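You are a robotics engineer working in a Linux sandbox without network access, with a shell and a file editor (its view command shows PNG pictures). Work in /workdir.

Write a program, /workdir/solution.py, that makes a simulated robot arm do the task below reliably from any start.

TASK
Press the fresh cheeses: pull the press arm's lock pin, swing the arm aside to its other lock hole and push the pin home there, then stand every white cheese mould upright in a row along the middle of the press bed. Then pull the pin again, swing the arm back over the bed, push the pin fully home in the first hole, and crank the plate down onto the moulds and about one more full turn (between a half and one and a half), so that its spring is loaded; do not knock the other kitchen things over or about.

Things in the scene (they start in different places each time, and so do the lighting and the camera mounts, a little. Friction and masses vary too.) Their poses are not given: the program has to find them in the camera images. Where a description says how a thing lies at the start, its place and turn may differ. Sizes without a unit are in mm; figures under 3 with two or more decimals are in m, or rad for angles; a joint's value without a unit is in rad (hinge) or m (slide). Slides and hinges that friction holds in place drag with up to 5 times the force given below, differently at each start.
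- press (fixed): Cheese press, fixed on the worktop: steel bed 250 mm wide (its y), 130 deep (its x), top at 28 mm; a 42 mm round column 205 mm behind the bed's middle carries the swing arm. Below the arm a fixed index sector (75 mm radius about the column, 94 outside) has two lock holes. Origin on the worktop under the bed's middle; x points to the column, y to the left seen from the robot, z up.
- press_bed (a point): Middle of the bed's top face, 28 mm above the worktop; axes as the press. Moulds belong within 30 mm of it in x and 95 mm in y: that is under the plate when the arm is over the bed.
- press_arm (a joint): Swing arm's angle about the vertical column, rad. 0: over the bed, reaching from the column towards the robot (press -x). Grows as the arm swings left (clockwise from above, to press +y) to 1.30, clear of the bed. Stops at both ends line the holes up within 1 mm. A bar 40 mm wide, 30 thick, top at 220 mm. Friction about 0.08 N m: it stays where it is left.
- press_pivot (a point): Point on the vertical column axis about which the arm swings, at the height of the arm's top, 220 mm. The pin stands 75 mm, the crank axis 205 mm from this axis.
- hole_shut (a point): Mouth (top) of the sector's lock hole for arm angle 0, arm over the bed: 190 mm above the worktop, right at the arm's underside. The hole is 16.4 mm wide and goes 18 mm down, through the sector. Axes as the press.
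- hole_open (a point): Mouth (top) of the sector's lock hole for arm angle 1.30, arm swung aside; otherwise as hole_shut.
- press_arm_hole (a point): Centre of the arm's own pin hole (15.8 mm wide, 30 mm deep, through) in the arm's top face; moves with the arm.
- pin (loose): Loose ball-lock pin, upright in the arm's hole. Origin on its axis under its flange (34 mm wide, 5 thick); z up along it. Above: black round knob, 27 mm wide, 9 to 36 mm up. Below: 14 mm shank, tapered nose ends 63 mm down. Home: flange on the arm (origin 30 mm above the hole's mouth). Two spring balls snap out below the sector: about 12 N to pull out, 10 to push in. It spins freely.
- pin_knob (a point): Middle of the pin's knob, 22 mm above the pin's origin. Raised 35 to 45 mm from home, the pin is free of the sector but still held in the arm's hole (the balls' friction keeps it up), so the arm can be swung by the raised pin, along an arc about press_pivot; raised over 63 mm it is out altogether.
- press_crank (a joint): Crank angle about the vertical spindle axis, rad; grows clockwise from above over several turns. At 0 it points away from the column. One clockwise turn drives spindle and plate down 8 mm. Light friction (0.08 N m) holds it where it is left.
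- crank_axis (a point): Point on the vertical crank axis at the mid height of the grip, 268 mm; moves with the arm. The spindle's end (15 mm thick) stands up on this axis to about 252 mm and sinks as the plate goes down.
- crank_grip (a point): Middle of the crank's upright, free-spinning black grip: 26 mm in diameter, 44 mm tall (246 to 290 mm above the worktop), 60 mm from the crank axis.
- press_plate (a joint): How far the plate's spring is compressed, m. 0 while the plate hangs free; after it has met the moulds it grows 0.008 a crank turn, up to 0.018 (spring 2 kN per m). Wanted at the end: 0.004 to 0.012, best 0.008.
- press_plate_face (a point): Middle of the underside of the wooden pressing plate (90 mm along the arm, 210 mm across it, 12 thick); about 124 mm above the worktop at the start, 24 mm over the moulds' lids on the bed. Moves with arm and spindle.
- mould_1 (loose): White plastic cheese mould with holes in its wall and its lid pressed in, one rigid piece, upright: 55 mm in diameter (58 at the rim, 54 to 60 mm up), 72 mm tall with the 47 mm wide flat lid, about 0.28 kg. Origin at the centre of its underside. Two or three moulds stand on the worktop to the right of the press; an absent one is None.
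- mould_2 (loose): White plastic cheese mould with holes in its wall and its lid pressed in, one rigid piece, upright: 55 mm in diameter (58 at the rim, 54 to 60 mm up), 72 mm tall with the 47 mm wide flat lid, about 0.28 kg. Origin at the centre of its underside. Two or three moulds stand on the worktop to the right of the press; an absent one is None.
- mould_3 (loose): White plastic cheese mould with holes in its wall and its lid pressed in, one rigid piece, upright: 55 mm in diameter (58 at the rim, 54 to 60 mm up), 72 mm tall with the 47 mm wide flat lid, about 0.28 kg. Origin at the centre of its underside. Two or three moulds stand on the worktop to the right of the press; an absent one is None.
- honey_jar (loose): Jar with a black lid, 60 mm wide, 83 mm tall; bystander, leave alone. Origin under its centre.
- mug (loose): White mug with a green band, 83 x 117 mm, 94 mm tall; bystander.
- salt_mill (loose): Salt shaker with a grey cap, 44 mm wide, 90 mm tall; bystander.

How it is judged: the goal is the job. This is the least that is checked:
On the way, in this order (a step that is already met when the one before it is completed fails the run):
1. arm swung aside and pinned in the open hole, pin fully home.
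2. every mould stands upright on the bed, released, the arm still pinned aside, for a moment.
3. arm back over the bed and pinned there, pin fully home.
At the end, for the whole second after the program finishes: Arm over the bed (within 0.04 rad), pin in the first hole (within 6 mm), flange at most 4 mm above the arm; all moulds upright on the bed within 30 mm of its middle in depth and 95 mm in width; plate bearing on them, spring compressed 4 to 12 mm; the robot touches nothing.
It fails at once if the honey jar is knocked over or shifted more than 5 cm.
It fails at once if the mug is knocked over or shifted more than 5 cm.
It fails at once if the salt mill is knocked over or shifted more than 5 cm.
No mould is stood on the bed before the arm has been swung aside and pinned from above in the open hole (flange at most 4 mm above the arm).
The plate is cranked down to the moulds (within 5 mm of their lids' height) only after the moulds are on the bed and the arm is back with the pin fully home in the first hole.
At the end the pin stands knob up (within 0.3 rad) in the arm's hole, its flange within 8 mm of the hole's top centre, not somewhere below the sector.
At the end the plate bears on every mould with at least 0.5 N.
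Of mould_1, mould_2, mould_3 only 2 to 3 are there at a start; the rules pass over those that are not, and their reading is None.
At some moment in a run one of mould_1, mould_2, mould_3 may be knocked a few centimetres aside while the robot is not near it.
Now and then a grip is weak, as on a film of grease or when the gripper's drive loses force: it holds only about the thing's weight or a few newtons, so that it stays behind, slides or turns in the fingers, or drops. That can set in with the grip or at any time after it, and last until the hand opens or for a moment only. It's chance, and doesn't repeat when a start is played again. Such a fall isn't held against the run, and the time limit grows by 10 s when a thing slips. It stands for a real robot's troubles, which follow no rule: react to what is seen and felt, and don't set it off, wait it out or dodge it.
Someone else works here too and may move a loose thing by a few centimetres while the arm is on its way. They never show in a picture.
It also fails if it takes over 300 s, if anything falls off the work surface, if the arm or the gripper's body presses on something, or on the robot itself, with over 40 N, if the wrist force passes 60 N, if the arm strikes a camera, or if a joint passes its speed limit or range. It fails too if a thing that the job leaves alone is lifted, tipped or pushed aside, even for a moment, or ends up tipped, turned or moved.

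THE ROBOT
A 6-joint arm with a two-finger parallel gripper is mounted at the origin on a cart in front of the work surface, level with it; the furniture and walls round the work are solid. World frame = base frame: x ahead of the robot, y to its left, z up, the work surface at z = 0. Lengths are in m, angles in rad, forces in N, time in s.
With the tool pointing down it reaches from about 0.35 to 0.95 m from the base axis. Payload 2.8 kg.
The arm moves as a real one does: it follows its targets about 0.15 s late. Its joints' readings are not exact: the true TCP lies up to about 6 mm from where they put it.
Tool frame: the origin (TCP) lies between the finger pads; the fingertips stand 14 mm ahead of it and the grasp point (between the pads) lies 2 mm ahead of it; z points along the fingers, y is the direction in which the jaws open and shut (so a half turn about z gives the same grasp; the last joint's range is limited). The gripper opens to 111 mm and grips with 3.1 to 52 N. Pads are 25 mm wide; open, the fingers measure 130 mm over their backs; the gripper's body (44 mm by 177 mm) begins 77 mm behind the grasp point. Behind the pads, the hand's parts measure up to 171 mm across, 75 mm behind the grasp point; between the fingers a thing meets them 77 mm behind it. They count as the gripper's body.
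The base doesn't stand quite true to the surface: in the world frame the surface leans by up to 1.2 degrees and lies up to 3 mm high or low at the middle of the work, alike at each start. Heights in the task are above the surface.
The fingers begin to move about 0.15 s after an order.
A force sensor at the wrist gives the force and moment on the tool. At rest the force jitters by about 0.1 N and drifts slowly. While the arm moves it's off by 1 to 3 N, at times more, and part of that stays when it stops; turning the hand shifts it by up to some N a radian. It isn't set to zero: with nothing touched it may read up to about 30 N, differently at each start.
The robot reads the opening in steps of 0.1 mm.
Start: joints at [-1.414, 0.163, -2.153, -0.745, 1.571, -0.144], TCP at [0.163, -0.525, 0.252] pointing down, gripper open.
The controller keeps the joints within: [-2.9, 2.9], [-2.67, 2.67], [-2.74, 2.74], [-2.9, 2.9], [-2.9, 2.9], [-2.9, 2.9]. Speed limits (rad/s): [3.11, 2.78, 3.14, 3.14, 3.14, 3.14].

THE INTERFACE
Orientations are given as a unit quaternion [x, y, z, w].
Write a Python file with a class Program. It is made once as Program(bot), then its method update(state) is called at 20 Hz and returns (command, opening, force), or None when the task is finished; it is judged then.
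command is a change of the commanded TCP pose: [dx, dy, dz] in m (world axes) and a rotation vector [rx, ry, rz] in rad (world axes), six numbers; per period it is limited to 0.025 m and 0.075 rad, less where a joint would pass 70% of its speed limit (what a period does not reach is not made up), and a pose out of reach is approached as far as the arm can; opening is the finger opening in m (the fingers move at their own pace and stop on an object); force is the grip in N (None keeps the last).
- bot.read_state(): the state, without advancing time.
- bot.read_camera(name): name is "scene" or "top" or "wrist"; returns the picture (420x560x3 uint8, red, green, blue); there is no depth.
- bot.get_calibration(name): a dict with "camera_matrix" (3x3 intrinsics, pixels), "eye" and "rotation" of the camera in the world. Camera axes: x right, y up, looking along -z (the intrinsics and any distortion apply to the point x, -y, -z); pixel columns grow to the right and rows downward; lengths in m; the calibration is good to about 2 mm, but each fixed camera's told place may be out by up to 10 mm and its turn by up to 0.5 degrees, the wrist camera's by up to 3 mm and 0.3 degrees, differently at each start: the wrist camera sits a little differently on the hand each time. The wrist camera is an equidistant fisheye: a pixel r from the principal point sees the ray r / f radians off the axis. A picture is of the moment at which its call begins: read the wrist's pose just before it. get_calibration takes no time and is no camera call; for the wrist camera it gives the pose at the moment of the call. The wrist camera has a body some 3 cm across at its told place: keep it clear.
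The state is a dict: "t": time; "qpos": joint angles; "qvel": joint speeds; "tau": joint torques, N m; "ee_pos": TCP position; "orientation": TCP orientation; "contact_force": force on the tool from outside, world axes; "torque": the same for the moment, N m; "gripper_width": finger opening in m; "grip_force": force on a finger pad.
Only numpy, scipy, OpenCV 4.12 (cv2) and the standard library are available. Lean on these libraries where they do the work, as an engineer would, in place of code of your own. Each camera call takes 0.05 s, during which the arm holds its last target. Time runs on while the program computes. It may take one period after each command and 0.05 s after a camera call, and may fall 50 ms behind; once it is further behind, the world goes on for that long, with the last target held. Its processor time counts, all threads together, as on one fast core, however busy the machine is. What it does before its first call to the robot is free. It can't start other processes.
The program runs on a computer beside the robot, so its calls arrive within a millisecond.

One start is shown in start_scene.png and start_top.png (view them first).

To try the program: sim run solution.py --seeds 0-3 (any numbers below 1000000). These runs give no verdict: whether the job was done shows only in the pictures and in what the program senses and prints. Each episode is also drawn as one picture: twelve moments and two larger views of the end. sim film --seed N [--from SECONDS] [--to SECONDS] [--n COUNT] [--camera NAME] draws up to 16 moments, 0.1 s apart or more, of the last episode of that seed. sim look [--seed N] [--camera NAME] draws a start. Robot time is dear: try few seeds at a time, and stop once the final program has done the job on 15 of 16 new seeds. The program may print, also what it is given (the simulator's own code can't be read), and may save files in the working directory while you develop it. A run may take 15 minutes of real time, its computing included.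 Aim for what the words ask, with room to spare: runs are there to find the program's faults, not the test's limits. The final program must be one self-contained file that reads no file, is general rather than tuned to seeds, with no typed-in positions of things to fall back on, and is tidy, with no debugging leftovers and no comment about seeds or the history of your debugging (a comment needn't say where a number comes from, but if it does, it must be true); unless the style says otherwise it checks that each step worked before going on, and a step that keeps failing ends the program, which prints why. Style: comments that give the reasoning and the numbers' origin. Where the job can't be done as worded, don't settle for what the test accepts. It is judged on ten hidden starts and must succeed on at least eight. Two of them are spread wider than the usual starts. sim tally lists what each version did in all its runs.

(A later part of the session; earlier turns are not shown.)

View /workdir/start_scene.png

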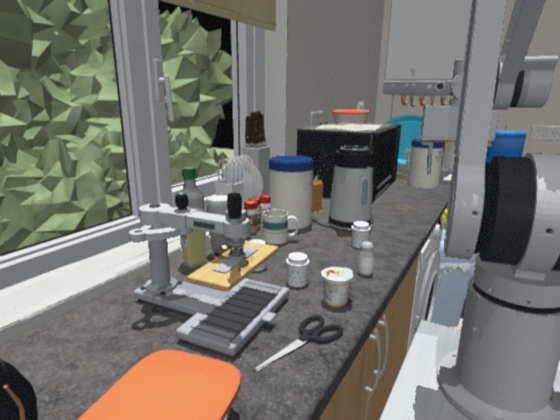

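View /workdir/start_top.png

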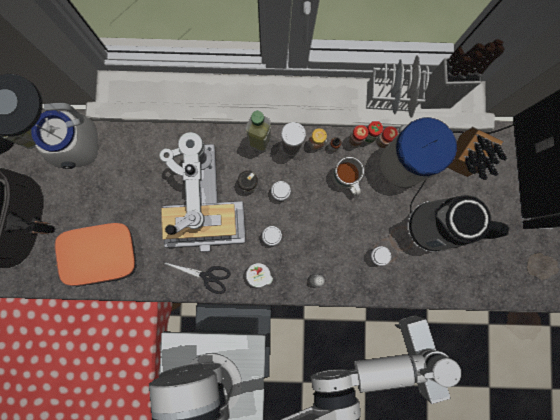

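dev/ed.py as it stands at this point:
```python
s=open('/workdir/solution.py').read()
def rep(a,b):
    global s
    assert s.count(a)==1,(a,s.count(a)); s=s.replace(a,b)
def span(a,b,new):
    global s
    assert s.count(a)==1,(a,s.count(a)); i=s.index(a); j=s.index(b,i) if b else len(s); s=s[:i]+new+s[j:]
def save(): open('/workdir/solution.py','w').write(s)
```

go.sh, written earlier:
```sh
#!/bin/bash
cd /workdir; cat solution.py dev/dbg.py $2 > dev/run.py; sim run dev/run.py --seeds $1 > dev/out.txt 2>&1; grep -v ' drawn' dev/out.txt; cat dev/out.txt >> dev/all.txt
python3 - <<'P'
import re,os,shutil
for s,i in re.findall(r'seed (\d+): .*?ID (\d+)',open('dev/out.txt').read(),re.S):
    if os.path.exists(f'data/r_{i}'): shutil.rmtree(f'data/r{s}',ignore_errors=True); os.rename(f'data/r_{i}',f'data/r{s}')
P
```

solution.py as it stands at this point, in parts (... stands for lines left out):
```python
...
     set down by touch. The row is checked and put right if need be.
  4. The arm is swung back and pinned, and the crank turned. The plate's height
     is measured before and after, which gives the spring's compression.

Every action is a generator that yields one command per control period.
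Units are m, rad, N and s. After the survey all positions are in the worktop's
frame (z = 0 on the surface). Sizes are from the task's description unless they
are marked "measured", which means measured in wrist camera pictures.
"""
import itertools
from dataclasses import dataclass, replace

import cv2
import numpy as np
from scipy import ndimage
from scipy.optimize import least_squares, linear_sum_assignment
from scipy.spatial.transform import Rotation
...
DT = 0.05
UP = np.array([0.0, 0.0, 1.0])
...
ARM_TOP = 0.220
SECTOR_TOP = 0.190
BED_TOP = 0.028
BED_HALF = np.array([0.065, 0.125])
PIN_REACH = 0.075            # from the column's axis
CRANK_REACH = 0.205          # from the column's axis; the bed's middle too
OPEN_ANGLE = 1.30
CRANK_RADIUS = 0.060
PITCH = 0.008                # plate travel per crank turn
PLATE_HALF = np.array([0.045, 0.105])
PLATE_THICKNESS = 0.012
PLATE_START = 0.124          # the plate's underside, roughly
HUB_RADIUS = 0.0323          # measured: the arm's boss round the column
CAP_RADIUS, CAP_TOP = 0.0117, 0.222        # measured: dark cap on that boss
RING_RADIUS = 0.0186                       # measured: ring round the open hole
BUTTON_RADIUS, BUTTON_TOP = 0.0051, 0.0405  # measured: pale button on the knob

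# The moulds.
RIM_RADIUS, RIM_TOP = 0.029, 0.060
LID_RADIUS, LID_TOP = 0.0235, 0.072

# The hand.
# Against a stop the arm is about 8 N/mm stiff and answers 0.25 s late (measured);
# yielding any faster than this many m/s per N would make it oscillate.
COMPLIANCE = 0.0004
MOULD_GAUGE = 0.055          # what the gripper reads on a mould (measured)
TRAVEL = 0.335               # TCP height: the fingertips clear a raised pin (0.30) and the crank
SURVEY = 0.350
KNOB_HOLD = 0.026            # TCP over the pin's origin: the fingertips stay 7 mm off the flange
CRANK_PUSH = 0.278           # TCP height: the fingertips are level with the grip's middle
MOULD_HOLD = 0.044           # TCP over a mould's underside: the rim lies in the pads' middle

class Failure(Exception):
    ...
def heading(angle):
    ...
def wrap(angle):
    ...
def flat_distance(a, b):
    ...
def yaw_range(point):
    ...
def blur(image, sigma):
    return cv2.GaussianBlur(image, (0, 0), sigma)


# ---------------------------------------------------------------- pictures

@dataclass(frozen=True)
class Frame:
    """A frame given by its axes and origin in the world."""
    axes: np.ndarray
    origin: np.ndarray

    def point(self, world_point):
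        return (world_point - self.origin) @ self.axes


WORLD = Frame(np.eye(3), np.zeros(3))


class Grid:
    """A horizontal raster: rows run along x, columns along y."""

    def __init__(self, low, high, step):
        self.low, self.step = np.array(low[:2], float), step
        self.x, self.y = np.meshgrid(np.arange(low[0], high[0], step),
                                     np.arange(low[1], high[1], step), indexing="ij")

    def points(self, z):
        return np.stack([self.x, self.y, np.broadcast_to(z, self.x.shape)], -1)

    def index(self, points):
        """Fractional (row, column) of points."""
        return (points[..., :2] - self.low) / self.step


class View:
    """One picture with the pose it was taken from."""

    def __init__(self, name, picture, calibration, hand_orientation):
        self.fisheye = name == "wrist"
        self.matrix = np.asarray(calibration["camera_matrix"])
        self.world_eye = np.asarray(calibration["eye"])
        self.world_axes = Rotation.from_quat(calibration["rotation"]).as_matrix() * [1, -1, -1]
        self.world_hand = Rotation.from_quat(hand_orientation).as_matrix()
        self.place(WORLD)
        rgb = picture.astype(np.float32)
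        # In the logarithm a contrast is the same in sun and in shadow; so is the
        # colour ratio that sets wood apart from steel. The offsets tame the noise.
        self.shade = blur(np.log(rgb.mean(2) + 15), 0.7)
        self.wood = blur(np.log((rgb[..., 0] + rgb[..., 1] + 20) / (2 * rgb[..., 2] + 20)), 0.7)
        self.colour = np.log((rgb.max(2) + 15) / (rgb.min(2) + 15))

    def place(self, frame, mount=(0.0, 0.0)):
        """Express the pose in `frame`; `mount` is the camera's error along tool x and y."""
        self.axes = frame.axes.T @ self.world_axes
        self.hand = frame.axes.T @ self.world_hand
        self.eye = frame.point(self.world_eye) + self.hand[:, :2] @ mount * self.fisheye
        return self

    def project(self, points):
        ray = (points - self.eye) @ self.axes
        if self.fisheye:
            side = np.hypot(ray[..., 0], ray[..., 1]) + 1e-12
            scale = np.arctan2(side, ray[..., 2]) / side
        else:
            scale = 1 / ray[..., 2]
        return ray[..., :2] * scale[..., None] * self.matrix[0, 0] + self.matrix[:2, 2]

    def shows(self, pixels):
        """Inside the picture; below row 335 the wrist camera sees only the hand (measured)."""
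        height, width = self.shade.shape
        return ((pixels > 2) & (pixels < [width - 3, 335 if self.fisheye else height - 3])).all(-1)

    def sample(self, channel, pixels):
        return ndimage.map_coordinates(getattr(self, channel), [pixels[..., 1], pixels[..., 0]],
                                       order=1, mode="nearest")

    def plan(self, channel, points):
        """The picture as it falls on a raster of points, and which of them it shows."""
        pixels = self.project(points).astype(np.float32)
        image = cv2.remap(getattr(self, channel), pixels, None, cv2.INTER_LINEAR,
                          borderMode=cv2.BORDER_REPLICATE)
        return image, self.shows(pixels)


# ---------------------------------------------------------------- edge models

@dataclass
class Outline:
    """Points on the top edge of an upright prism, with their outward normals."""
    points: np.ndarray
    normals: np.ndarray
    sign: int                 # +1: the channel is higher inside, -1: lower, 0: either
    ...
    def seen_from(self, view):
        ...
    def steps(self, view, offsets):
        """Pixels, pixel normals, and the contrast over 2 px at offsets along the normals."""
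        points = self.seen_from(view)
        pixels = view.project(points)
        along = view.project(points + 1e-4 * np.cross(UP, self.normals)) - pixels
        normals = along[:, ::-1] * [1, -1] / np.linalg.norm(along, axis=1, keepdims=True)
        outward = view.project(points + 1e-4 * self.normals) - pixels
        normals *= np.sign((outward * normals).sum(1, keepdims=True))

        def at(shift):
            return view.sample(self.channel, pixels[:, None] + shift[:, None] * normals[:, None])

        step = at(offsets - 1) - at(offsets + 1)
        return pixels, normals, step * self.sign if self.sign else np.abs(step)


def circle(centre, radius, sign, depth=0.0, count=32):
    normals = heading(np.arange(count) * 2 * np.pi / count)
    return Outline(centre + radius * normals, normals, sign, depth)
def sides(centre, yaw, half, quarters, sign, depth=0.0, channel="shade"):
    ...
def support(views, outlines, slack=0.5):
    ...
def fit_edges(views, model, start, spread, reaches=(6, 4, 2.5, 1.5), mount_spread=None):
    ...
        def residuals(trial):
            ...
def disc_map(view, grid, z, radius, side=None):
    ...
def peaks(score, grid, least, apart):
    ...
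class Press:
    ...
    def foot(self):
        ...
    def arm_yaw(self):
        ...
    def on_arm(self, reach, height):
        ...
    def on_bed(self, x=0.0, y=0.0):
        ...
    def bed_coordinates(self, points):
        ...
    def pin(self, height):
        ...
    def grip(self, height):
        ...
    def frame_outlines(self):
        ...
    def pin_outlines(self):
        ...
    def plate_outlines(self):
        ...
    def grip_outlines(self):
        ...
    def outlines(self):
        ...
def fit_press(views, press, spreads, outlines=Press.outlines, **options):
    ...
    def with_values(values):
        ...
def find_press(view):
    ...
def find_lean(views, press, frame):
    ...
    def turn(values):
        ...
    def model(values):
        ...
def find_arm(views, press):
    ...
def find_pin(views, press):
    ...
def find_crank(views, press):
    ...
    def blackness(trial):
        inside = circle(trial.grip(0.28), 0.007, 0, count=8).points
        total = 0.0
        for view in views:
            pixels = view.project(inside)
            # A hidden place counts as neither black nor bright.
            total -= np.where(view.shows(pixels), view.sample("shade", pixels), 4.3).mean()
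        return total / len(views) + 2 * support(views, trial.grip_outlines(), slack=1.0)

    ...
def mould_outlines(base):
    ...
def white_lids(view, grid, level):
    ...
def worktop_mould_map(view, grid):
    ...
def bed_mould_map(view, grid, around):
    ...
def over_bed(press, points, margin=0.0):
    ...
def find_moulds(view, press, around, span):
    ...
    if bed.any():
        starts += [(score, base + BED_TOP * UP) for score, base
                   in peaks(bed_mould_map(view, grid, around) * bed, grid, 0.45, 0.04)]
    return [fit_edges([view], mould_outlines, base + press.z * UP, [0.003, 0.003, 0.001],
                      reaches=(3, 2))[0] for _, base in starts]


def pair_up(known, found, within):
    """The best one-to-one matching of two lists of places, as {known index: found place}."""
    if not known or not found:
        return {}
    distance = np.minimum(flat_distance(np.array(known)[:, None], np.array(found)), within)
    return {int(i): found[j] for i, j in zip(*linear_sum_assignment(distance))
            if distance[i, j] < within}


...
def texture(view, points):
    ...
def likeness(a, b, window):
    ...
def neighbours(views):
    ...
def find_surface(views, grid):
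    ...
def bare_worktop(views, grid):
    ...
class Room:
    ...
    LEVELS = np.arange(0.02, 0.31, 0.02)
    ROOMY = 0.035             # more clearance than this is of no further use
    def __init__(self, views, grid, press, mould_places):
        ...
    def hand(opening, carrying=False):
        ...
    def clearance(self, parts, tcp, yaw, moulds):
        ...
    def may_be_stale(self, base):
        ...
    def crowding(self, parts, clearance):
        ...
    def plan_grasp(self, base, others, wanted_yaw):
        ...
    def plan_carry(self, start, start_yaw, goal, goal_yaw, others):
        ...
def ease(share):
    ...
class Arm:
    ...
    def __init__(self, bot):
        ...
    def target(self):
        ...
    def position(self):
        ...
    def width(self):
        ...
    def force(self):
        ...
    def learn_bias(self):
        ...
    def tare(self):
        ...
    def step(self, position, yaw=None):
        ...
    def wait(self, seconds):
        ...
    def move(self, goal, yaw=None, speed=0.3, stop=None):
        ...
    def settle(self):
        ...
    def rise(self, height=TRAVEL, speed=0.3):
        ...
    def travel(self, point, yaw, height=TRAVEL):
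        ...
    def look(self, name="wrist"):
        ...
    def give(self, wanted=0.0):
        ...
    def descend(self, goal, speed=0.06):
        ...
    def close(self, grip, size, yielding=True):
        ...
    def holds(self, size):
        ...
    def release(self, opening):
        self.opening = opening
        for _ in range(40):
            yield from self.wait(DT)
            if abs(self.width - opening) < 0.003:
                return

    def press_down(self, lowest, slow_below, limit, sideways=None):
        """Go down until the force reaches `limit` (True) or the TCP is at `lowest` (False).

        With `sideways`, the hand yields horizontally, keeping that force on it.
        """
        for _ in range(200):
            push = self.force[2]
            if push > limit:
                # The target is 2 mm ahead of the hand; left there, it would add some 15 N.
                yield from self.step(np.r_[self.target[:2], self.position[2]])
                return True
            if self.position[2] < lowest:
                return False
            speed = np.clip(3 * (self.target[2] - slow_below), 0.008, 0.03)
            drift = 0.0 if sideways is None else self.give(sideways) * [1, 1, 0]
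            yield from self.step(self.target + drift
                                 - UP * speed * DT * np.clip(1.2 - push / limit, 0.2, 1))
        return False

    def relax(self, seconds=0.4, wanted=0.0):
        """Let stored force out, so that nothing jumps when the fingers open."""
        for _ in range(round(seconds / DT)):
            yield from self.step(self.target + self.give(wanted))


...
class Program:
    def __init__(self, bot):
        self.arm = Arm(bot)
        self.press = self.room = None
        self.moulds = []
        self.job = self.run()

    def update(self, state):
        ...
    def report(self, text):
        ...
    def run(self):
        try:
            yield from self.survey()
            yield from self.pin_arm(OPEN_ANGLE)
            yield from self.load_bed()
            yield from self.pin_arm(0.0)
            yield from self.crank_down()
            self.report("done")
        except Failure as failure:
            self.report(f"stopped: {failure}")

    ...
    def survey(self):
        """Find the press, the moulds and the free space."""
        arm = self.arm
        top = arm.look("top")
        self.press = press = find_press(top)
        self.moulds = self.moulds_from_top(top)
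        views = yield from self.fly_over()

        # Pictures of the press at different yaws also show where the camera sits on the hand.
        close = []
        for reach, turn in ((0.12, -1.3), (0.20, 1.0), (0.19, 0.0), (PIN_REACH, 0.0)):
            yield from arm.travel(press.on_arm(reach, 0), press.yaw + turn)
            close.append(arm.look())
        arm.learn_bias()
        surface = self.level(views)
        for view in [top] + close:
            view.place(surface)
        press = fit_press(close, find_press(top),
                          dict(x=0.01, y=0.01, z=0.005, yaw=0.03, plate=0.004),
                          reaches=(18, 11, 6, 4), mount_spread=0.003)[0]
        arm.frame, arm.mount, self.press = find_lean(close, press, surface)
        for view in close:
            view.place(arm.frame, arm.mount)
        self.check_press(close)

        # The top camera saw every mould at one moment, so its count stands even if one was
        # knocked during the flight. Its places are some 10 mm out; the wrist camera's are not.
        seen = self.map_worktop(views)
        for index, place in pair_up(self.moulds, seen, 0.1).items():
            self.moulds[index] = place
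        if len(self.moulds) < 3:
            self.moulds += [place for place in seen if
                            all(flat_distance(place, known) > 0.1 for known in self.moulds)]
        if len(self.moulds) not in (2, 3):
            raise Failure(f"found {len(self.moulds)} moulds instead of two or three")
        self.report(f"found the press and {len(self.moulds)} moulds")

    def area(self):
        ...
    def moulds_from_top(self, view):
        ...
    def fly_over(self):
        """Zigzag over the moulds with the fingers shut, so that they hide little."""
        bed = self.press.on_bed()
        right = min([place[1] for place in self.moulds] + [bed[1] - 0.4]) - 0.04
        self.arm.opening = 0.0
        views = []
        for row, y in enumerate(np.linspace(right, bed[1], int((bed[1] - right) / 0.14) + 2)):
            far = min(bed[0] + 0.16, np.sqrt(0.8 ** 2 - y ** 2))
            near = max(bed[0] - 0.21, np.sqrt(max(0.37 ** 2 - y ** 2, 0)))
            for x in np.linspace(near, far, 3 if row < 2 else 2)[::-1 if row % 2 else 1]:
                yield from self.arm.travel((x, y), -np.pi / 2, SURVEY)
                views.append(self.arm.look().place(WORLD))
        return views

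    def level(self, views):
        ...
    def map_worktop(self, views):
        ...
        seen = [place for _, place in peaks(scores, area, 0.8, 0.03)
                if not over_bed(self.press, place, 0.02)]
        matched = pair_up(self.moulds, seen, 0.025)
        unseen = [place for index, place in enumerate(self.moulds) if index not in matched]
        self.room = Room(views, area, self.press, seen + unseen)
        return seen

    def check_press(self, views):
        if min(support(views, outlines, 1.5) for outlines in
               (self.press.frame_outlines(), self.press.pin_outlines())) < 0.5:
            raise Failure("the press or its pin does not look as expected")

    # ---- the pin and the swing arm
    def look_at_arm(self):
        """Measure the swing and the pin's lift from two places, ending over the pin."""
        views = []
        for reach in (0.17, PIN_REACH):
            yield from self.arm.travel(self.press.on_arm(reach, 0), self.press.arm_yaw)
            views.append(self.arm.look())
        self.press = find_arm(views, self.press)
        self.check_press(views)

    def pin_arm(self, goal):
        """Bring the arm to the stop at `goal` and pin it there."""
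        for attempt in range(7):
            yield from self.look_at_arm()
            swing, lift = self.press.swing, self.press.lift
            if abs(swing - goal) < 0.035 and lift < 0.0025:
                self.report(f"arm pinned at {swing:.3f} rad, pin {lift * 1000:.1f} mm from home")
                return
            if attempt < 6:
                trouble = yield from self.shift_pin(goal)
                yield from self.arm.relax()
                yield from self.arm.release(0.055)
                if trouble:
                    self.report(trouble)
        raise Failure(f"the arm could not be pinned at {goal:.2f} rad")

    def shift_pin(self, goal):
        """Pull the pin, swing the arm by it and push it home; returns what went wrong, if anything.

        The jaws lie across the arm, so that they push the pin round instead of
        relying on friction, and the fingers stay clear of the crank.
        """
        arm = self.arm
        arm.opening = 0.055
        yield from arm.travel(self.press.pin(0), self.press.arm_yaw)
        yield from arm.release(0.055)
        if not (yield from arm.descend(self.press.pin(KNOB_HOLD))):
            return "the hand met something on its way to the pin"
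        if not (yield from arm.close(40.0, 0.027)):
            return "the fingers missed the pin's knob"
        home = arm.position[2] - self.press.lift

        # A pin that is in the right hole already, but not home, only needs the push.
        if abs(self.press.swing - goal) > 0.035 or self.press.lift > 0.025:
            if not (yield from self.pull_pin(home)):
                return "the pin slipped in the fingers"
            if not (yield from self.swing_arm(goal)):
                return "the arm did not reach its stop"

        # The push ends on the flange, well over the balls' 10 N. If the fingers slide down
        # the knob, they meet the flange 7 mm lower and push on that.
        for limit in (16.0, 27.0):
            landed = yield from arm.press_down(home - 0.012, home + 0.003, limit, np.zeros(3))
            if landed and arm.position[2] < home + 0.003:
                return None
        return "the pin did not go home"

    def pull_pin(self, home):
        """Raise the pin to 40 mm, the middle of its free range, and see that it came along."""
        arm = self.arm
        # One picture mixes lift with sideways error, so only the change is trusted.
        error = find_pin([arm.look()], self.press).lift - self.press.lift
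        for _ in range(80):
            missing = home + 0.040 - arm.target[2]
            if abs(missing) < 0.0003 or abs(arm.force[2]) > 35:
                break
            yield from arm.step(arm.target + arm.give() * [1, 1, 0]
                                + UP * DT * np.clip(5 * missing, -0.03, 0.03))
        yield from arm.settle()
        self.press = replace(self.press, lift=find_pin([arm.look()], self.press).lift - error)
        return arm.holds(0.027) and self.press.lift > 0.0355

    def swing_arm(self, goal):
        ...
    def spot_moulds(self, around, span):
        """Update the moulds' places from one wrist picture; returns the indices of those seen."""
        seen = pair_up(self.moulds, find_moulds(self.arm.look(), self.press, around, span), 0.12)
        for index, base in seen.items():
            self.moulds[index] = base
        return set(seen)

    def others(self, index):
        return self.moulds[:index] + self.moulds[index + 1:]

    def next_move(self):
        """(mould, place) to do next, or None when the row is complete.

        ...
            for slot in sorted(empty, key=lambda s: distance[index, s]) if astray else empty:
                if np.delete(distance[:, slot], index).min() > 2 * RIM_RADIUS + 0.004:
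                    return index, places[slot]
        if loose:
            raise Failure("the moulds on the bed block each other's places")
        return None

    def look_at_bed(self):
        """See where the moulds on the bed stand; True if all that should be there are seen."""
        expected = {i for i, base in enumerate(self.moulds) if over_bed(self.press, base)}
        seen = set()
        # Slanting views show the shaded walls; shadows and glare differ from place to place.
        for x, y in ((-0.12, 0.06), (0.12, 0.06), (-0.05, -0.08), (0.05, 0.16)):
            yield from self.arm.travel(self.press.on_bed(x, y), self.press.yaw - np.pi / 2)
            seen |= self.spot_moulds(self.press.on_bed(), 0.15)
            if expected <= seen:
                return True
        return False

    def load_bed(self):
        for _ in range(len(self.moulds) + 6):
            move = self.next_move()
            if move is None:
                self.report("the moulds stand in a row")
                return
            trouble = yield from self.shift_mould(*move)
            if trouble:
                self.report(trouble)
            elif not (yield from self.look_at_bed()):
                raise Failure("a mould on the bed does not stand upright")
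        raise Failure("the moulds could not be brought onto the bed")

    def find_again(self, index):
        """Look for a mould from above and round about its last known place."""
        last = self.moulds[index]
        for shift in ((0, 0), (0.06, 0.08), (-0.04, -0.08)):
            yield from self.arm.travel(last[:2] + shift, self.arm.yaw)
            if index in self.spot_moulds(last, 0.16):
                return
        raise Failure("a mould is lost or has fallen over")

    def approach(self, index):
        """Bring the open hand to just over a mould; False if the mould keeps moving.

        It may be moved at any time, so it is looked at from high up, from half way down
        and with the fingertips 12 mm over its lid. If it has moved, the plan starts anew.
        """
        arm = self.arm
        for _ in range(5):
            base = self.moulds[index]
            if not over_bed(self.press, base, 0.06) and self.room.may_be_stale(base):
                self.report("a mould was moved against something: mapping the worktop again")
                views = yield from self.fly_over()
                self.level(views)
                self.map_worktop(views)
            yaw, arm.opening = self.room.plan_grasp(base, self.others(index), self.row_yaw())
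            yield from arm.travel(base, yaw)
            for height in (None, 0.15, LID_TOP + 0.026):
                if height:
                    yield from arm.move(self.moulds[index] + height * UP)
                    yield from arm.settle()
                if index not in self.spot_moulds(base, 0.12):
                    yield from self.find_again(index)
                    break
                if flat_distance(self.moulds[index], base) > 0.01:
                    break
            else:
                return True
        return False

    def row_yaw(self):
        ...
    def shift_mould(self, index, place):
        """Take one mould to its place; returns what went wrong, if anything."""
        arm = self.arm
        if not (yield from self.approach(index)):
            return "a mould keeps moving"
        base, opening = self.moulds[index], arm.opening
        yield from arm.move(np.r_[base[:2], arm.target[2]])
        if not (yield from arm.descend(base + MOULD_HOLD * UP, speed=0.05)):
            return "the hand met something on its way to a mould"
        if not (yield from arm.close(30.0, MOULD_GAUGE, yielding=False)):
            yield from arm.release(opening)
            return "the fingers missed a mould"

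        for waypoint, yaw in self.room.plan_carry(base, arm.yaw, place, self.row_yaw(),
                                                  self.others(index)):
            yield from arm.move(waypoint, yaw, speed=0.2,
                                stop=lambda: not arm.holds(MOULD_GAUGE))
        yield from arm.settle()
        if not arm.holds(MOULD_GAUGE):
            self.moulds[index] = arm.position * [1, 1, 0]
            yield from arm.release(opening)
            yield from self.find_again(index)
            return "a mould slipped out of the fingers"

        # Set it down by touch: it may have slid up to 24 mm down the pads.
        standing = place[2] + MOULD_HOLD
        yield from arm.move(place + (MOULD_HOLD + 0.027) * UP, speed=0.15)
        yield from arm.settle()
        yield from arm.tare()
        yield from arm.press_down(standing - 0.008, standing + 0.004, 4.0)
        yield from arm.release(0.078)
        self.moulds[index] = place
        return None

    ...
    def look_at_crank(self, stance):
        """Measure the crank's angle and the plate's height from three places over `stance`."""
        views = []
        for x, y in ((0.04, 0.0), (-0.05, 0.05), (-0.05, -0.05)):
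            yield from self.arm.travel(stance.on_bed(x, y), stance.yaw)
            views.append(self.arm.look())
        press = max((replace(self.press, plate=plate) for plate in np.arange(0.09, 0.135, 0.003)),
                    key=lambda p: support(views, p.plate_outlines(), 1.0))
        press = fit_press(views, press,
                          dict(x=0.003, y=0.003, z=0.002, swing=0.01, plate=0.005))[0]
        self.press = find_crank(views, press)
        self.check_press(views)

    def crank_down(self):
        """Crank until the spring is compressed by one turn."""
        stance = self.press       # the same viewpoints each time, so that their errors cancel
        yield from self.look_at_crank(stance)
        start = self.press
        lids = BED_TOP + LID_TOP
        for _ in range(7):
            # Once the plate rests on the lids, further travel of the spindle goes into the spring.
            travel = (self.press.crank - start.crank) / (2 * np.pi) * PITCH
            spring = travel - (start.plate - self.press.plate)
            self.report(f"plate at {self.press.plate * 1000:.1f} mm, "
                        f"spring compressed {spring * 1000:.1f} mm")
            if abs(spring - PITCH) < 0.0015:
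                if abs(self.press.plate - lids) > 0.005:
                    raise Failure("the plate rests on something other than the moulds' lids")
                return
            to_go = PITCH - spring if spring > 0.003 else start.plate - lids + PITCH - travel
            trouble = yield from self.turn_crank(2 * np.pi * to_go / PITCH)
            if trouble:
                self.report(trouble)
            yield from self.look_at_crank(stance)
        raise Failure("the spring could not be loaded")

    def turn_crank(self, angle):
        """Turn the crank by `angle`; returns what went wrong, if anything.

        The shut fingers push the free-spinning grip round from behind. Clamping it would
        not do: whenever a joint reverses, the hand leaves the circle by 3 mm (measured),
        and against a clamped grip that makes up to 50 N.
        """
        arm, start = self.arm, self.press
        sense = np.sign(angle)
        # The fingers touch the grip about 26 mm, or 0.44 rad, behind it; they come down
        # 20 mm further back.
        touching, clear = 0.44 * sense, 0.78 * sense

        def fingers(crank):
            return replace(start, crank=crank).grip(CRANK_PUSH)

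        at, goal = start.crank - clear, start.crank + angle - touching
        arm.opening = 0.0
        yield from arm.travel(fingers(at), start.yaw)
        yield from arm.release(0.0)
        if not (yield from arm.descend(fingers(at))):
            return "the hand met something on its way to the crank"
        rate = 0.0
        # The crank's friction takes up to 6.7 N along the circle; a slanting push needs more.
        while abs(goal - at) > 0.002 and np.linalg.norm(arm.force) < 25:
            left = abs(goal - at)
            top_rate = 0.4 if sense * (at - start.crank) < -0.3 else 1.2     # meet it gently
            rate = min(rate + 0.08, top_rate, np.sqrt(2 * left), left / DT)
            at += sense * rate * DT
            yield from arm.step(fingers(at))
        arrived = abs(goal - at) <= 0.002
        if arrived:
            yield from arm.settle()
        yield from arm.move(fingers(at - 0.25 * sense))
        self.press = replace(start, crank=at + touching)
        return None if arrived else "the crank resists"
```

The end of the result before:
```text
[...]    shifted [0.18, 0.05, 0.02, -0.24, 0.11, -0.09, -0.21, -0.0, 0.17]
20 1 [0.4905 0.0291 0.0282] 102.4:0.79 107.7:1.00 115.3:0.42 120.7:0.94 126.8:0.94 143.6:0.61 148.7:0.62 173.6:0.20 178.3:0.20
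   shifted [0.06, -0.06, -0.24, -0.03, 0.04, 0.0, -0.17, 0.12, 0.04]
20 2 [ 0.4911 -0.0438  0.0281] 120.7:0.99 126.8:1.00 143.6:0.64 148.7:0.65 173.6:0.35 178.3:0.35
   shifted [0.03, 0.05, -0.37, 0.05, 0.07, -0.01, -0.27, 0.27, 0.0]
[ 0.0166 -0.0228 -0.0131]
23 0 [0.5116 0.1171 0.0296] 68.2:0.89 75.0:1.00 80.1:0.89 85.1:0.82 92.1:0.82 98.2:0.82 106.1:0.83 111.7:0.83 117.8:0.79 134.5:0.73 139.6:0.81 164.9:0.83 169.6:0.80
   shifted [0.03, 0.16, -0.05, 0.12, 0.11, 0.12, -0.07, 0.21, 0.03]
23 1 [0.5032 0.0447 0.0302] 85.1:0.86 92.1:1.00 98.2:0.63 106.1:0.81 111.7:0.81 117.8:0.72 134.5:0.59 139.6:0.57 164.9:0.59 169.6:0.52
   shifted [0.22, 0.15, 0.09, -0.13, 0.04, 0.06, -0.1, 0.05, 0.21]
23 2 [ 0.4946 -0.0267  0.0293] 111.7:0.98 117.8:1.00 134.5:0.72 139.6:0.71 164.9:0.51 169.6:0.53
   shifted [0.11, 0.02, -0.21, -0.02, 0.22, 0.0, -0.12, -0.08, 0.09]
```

```bash
cd /workdir; cat > dev/e2.py <<'E'
from ed import *
rep('''    sign: int                 # +1: the channel is higher inside, -1: lower, 0: either''','''    sign: int                 # +1: the channel is higher inside, -1: lower''')
rep('''        step = at(offsets - 1) - at(offsets + 1)
        return pixels, normals, step * self.sign if self.sign else np.abs(step)''','''        return pixels, normals, self.sign * (at(offsets - 1) - at(offsets + 1))''')
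rep("circle(trial.grip(0.28), 0.007, 0, count=8)","circle(trial.grip(0.28), 0.007, -1, count=8)")
rep('''# Against a stop the arm is about 8 N/mm stiff and answers 0.25 s late (measured);
# yielding any faster than this many m/s per N would make it oscillate.
''','''# How fast the hand yields, in m/s per N. Against a stop the arm is about 8 N/mm stiff and
# answers 0.25 s late (from force logs); the product of the three should stay under 1.
''')
rep("MOULD_GAUGE = 0.055          # what the gripper reads on a mould (measured)","MOULD_GAUGE = 0.055          # the gripper's reading on a mould, pads squeezed")
rep('''are marked "measured", which means measured in wrist camera pictures.''','''are marked "measured", which means taken from this robot's pictures and logs.''')
span('    def press_down(','    def relax(','''    def press_down(self, lowest, limit, yielding):
        """Go down until the force reaches `limit` (True) or the TCP is at `lowest` (False).

        The speed is low all the way, as contact may come early: what the hand
        travels during its delay is added to the force, at 8 N/mm.
        """
        for _ in range(200):
            push = self.force[2]
            if push > limit:
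                # The target runs 2 mm ahead of the hand; take that back.
                yield from self.step(np.r_[self.target[:2], self.position[2]])
                return True
            if self.position[2] < lowest:
                return False
            yield from self.step(self.target + self.give() * [1, 1, 0] * yielding
                                 - UP * 0.012 * DT * np.clip(1.2 - push / limit, 0.2, 1))
        return False

''')
rep("arm.press_down(home - 0.012, home + 0.003, limit, np.zeros(3))","arm.press_down(home - 0.012, limit, yielding=True)")
rep('''        standing = place[2] + MOULD_HOLD
''','')
rep("arm.press_down(standing - 0.008, standing + 0.004, 4.0)","arm.press_down(place[2] + MOULD_HOLD - 0.008, 5.0, yielding=False)")
rep("abs(arm.force[2]) > 35","abs(arm.force[2]) > 25")
rep("np.clip(5 * missing, -0.03, 0.03)","np.clip(5 * missing, -0.025, 0.025)")
rep("        return arm.holds(0.027) and self.press.lift > 0.0355","        return arm.holds(0.027) and self.press.lift > 0.0345     # the nose is clear from 33 mm")
rep('''        self.press = find_arm(views, self.press)
        self.check_press(views)
''','''        self.press = find_arm(views, self.press)
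        self.check_press(views)
        self.press = replace(self.press, lift=max(self.press.lift, 0.0))   # nothing is below home
''')
rep("if abs(swing - goal) < 0.035 and lift < 0.0025:","if abs(swing - goal) < IN_HOLE and lift < 0.0025:")
rep("if abs(self.press.swing - goal) > 0.035 or","if abs(self.press.swing - goal) > IN_HOLE or")
rep("CRANK_RADIUS = ","IN_HOLE = 0.05               # the pinned arm's play (2.1 mm at the pin) plus measuring error\nCRANK_RADIUS = ")
rep("right = min([place[1] for place in self.moulds] + [bed[1] - 0.4]) - 0.04","right = max(min([place[1] for place in self.moulds] + [bed[1] - 0.4]) - 0.04, -0.68)")

# fixed cameras watch the moulds
rep('''def pair_up(''','''def wall_pattern(view, base):
    """A mould's perforated wall, below the plate's shadow line, as a unit vector of contrast."""
    away = (base - view.eye) * [1, 1, 0] / flat_distance(base, view.eye)
    across, height = np.meshgrid(np.linspace(-0.032, 0.032, 33), np.linspace(0, 0.044, 23))
    bulge = np.sqrt(np.maximum(RIM_RADIUS ** 2 - across ** 2, 0))
    pattern = texture(view, base + across[..., None] * np.cross(UP, away)
                      - bulge[..., None] * away + height[..., None] * UP)
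    return pattern.ravel() / (np.linalg.norm(pattern) + 1e-9)


def pair_up('''.replace("below the plate's shadow line","low enough to show under the plate"))
rep('''        self.moulds = []
''','''        self.moulds = []
        self.camera_errors = {}      # where each fixed camera puts the press, less where it is
        self.bed_picture = None      # the scene camera's, from when the bed was last checked
''')
rep('''            yield from self.pin_arm(OPEN_ANGLE)
            yield from self.load_bed()
            yield from self.pin_arm(0.0)
''','''            for _ in range(2):
                yield from self.pin_arm(OPEN_ANGLE)
                yield from self.load_bed()
                yield from self.pin_arm(0.0)
                if not self.bed_changed():
                    break
                self.report("a mould under the plate seems to have moved")
''')
rep('''        top = arm.look("top")
        self.press = press''','''        top, scene = arm.look("top"), arm.look("scene")
        self.press = press''')
rep('''        for view in close:
            view.place(arm.frame, arm.mount)
        self.check_press(close)
''','''        for view in [top, scene] + close:
            view.place(arm.frame, arm.mount)
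        self.check_press(close)
        seen_from_aside = fit_press([scene], self.press, dict(x=0.006, y=0.006, z=0.006),
                                    Press.plate_outlines, reaches=(12, 8, 4, 2))[0]
        self.camera_errors = {"top": find_press(top).foot - self.press.foot,
                              "scene": seen_from_aside.foot - self.press.foot}
''')
rep('''    def check_press(self''','''    def look_fixed(self, name):
        """A fixed camera's picture, its pose corrected by how it saw the press."""
        view = self.arm.look(name)
        view.eye = view.eye - self.camera_errors[name]
        return view

    def check_press(self''')
rep('''    def others(self''','''    def watch_worktop(self, held):
        """Follow, with the top camera, moulds that were moved out of the wrist camera's sight."""
        seen = pair_up(self.moulds, self.moulds_from_top(self.look_fixed("top")), 0.1)
        for index, base in seen.items():
            known = self.moulds[index]
            if index != held and flat_distance(base, known) > 0.012 \\
                    and not over_bed(self.press, known):
                self.moulds[index] = base

    def bed_changed(self, held=None):
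        """Does the scene camera, which also sees under the plate, miss a mould at its place?

        Measured: changing shadows leave a likeness over 0.4, a 15 mm shift mostly under 0.25.
        """
        if self.bed_picture is None:
            return False
        now = self.look_fixed("scene")
        return any(wall_pattern(now, base) @ wall_pattern(self.bed_picture, base) < 0.3
                   for index, base in enumerate(self.moulds)
                   if index != held and over_bed(self.press, base))

    def others(self''')
span('    def look_at_bed','    def find_again','''    def look_at_bed(self):
        """See where the moulds on the bed stand; all that should be there must be seen."""
        expected = {i for i, base in enumerate(self.moulds) if over_bed(self.press, base)}
        if not expected:
            return
        seen = set()
        # Slanting views show the shaded walls; shadows and glare differ from place to place.
        for x, y in ((-0.12, 0.06), (0.12, 0.06), (-0.05, -0.08), (0.05, 0.16), (-0.1, 0.16)):
            yield from self.arm.travel(self.press.on_bed(x, y), self.row_yaw())
            picture = self.look_fixed("scene")
            seen |= self.spot_moulds(self.press.on_bed(), 0.18)
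            if expected <= seen:
                self.bed_picture = picture
                return
        raise Failure("a mould on the bed does not stand upright")

    def load_bed(self):
        for _ in range(len(self.moulds) + 6):
            yield from self.look_at_bed()
            move = self.next_move()
            if move is None:
                self.report("the moulds stand in a row")
                return
            trouble = yield from self.shift_mould(*move)
            if trouble:
                self.report(trouble)
        raise Failure("the moulds could not be brought onto the bed")

''')
rep('''            base = self.moulds[index]
            if not over_bed(self.press, base, 0.06)''','''            planned, base = np.array(self.moulds), self.moulds[index]
            if not over_bed(self.press, base, 0.06)''')
rep("if flat_distance(self.moulds[index], base) > 0.01:","if flat_distance(planned, np.array(self.moulds)).max() > 0.01:")
rep("If it has moved, the plan starts anew.","If it or a neighbour has moved, the\n        plan starts anew.")
rep('''            return "the fingers missed a mould"
''','''            return "the fingers missed a mould"
        if self.bed_changed(held=index):
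            yield from arm.release(opening)
            return "a mould on the bed seems to have moved"
        self.watch_worktop(held=index)
''')
span("        press = max((replace(self.press, plate=plate)","    def crank_down",'''        press = max((replace(self.press, plate=plate) for plate in np.arange(0.09, 0.135, 0.003)),
                    key=lambda p: support(views, p.plate_outlines(), 1.0))
        press = fit_press(views, press, dict(x=0.003, y=0.003, z=0.002, swing=0.02, plate=0.005))[0]
        # Fitted by its own outline alone, the plate's height repeats to about 0.5 mm (measured).
        plate = fit_press(views, replace(press, z=0.0, plate=press.plate + press.z),
                          dict(x=0.003, y=0.003, swing=0.02, plate=0.005),
                          Press.plate_outlines)[0].plate
        self.press = find_crank(views, replace(press, plate=plate - press.z))
        self.check_press(views)
        if support(views, self.press.plate_outlines(), 1.5) < 0.5 \\
                or support(views, self.press.grip_outlines(), 2.0) < 0.3:
            raise Failure("the plate or the crank cannot be made out")
        return plate

''')
span("        stance = self.press  ","    def turn_crank",'''        start = self.press        # the same viewpoints each time, so that their errors cancel
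        first_height = height = yield from self.look_at_crank(start)
        first_angle = self.press.crank
        lids = BED_TOP + LID_TOP
        for _ in range(5):
            # Once the plate rests on the lids, further travel of the spindle goes into the spring.
            travel = (self.press.crank - first_angle) / (2 * np.pi) * PITCH
            spring = travel - (first_height - height)
            self.report(f"plate at {height * 1000:.1f} mm, spring compressed {spring * 1000:.1f} mm")
            if spring > 0.003 and abs(height - lids) > 0.005:
                raise Failure("the plate is not where the moulds' lids should stop it")
            if abs(spring - PITCH) < 0.0015:
                if self.press.swing > IN_HOLE or find_pin([self.arm.look()], self.press).lift > 0.01:
                    raise Failure("the arm came loose while cranking")
                return
            to_go = PITCH - spring + (0.0 if spring > 0.003 else height - lids)
            trouble = yield from self.turn_crank(2 * np.pi * to_go / PITCH)
            if trouble:
                self.report(trouble)
            height = yield from self.look_at_crank(start)
        raise Failure("the spring could not be loaded")

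''')
rep('''                if self.press.swing > IN_HOLE or find_pin([self.arm.look()], self.press).lift > 0.01:
''','''                if abs(self.press.swing) > IN_HOLE:
''')
rep('''not do: whenever a joint reverses, the hand leaves the circle by 3 mm (measured),
        and against a clamped grip that makes up to 50 N.''','''not do: whenever a joint reverses, the hand leaves the circle by 3 mm (measured),
        and a clamped grip would answer that with tens of newtons.''')
rep("        views = []\n        for x, y in ((0.04, 0.0)","        self.arm.opening = 0.11      # the fingers out of the picture's middle\n        views = []\n        for x, y in ((0.04, 0.0)")
rep("        yield from self.arm.travel(stance.on_bed","        yield from self.arm.travel(stance.on_bed")
rep("        self.arm.opening = 0.11      #","        yield from self.arm.rise()\n        self.arm.opening = 0.11      #")
rep('''three places over `stance`."""''','''three places over `stance`.

        The height is returned, as measured from the worktop.
        """''')
save()
E
python3 dev/e2.py; sed -i 's/^EXTRA=True/EXTRA=False/' dev/dbg.py; rm -rf data/r0 data/r20; mv data/r6 data/r6a; df -h . | tail -1; time dev/go.sh 6,24,100,101
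```

```text
/dev/vda        252G  2.7G   79G   4% /
seed 6: ran (172.68 s, 8.03 s of it while the program computed)
  peaks (forces smoothed over 0.04 s; joint_speed as a share of its limit): {'wrist_N': 22.44, 'joint_speed': 0.41}; upsets: ['mould_1 knocked at 21.8 s']
  printed:
    ID 02022
      25.8 s  found the press and 2 moulds
      54.9 s  arm pinned at 1.305 rad, pin 0.0 mm from home
      72.9 s  a mould was moved against something: mapping the worktop again
     111.7 s  the moulds stand in a row
     137.0 s  arm pinned at 0.014 rad, pin 0.0 mm from home
     140.9 s  plate at 123.4 mm, spring compressed 0.0 mm
     171.0 s  plate at 100.0 mm, spring compressed 7.8 mm
     171.0 s  done
seed 24: ran (203.42 s, 6.87 s of it while the program computed)
  peaks (forces smoothed over 0.04 s; joint_speed as a share of its limit): {'wrist_N': 23.5, 'joint_speed': 0.5}; upsets: ['mould_2 knocked at 32.8 s', 'mould_1 was moved 35 mm at 124.0 s']
  printed:
    ID 15831
      28.8 s  found the press and 3 moulds
      55.7 s  arm pinned at 1.302 rad, pin 0.0 mm from home
      57.8 s  a mould was moved against something: mapping the worktop again
     143.4 s  the moulds stand in a row
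     168.5 s  arm pinned at 0.009 rad, pin 0.0 mm from home
     172.2 s  plate at 122.7 mm, spring compressed 0.0 mm
     201.7 s  plate at 99.9 mm, spring compressed 7.6 mm
     201.7 s  done
seed 100: ran (149.4 s, 3.9 s of it while the program computed)
  peaks (forces smoothed over 0.04 s; joint_speed as a share of its limit): {'wrist_N': 26.4, 'joint_speed': 0.4}; upsets: ['mould_2 knocked at 8.7 s']
  printed:
    ID 88407
      26.1 s  found the press and 2 moulds
      53.3 s  arm pinned at 1.305 rad, pin 0.0 mm from home
      89.9 s  the moulds stand in a row
     115.0 s  arm pinned at 0.010 rad, pin 0.2 mm from home
     118.8 s  plate at 122.1 mm, spring compressed 0.0 mm
     147.8 s  plate at 98.9 mm, spring compressed 6.8 mm
     147.8 s  done
seed 101: ran (170.61 s, 6.96 s of it while the program computed)
  peaks (forces smoothed over 0.04 s; joint_speed as a share of its limit): {'wrist_N': 21.65, 'joint_speed': 0.41}; upsets: ['mould_1 knocked at 32.5 s']
  printed:
    ID 97900
      26.1 s  found the press and 2 moulds
      53.1 s  arm pinned at 1.306 rad, pin 0.0 mm from home
      55.2 s  a mould was moved against something: mapping the worktop again
     110.5 s  the moulds stand in a row
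     135.8 s  arm pinned at 0.011 rad, pin 0.0 mm from home
     139.6 s  plate at 121.4 mm, spring compressed 0.0 mm
     168.8 s  plate at 99.9 mm, spring compressed 7.6 mm
     168.8 s  done
4 run

real	12m5.843s
user	0m0.144s
sys	0m0.048s
```

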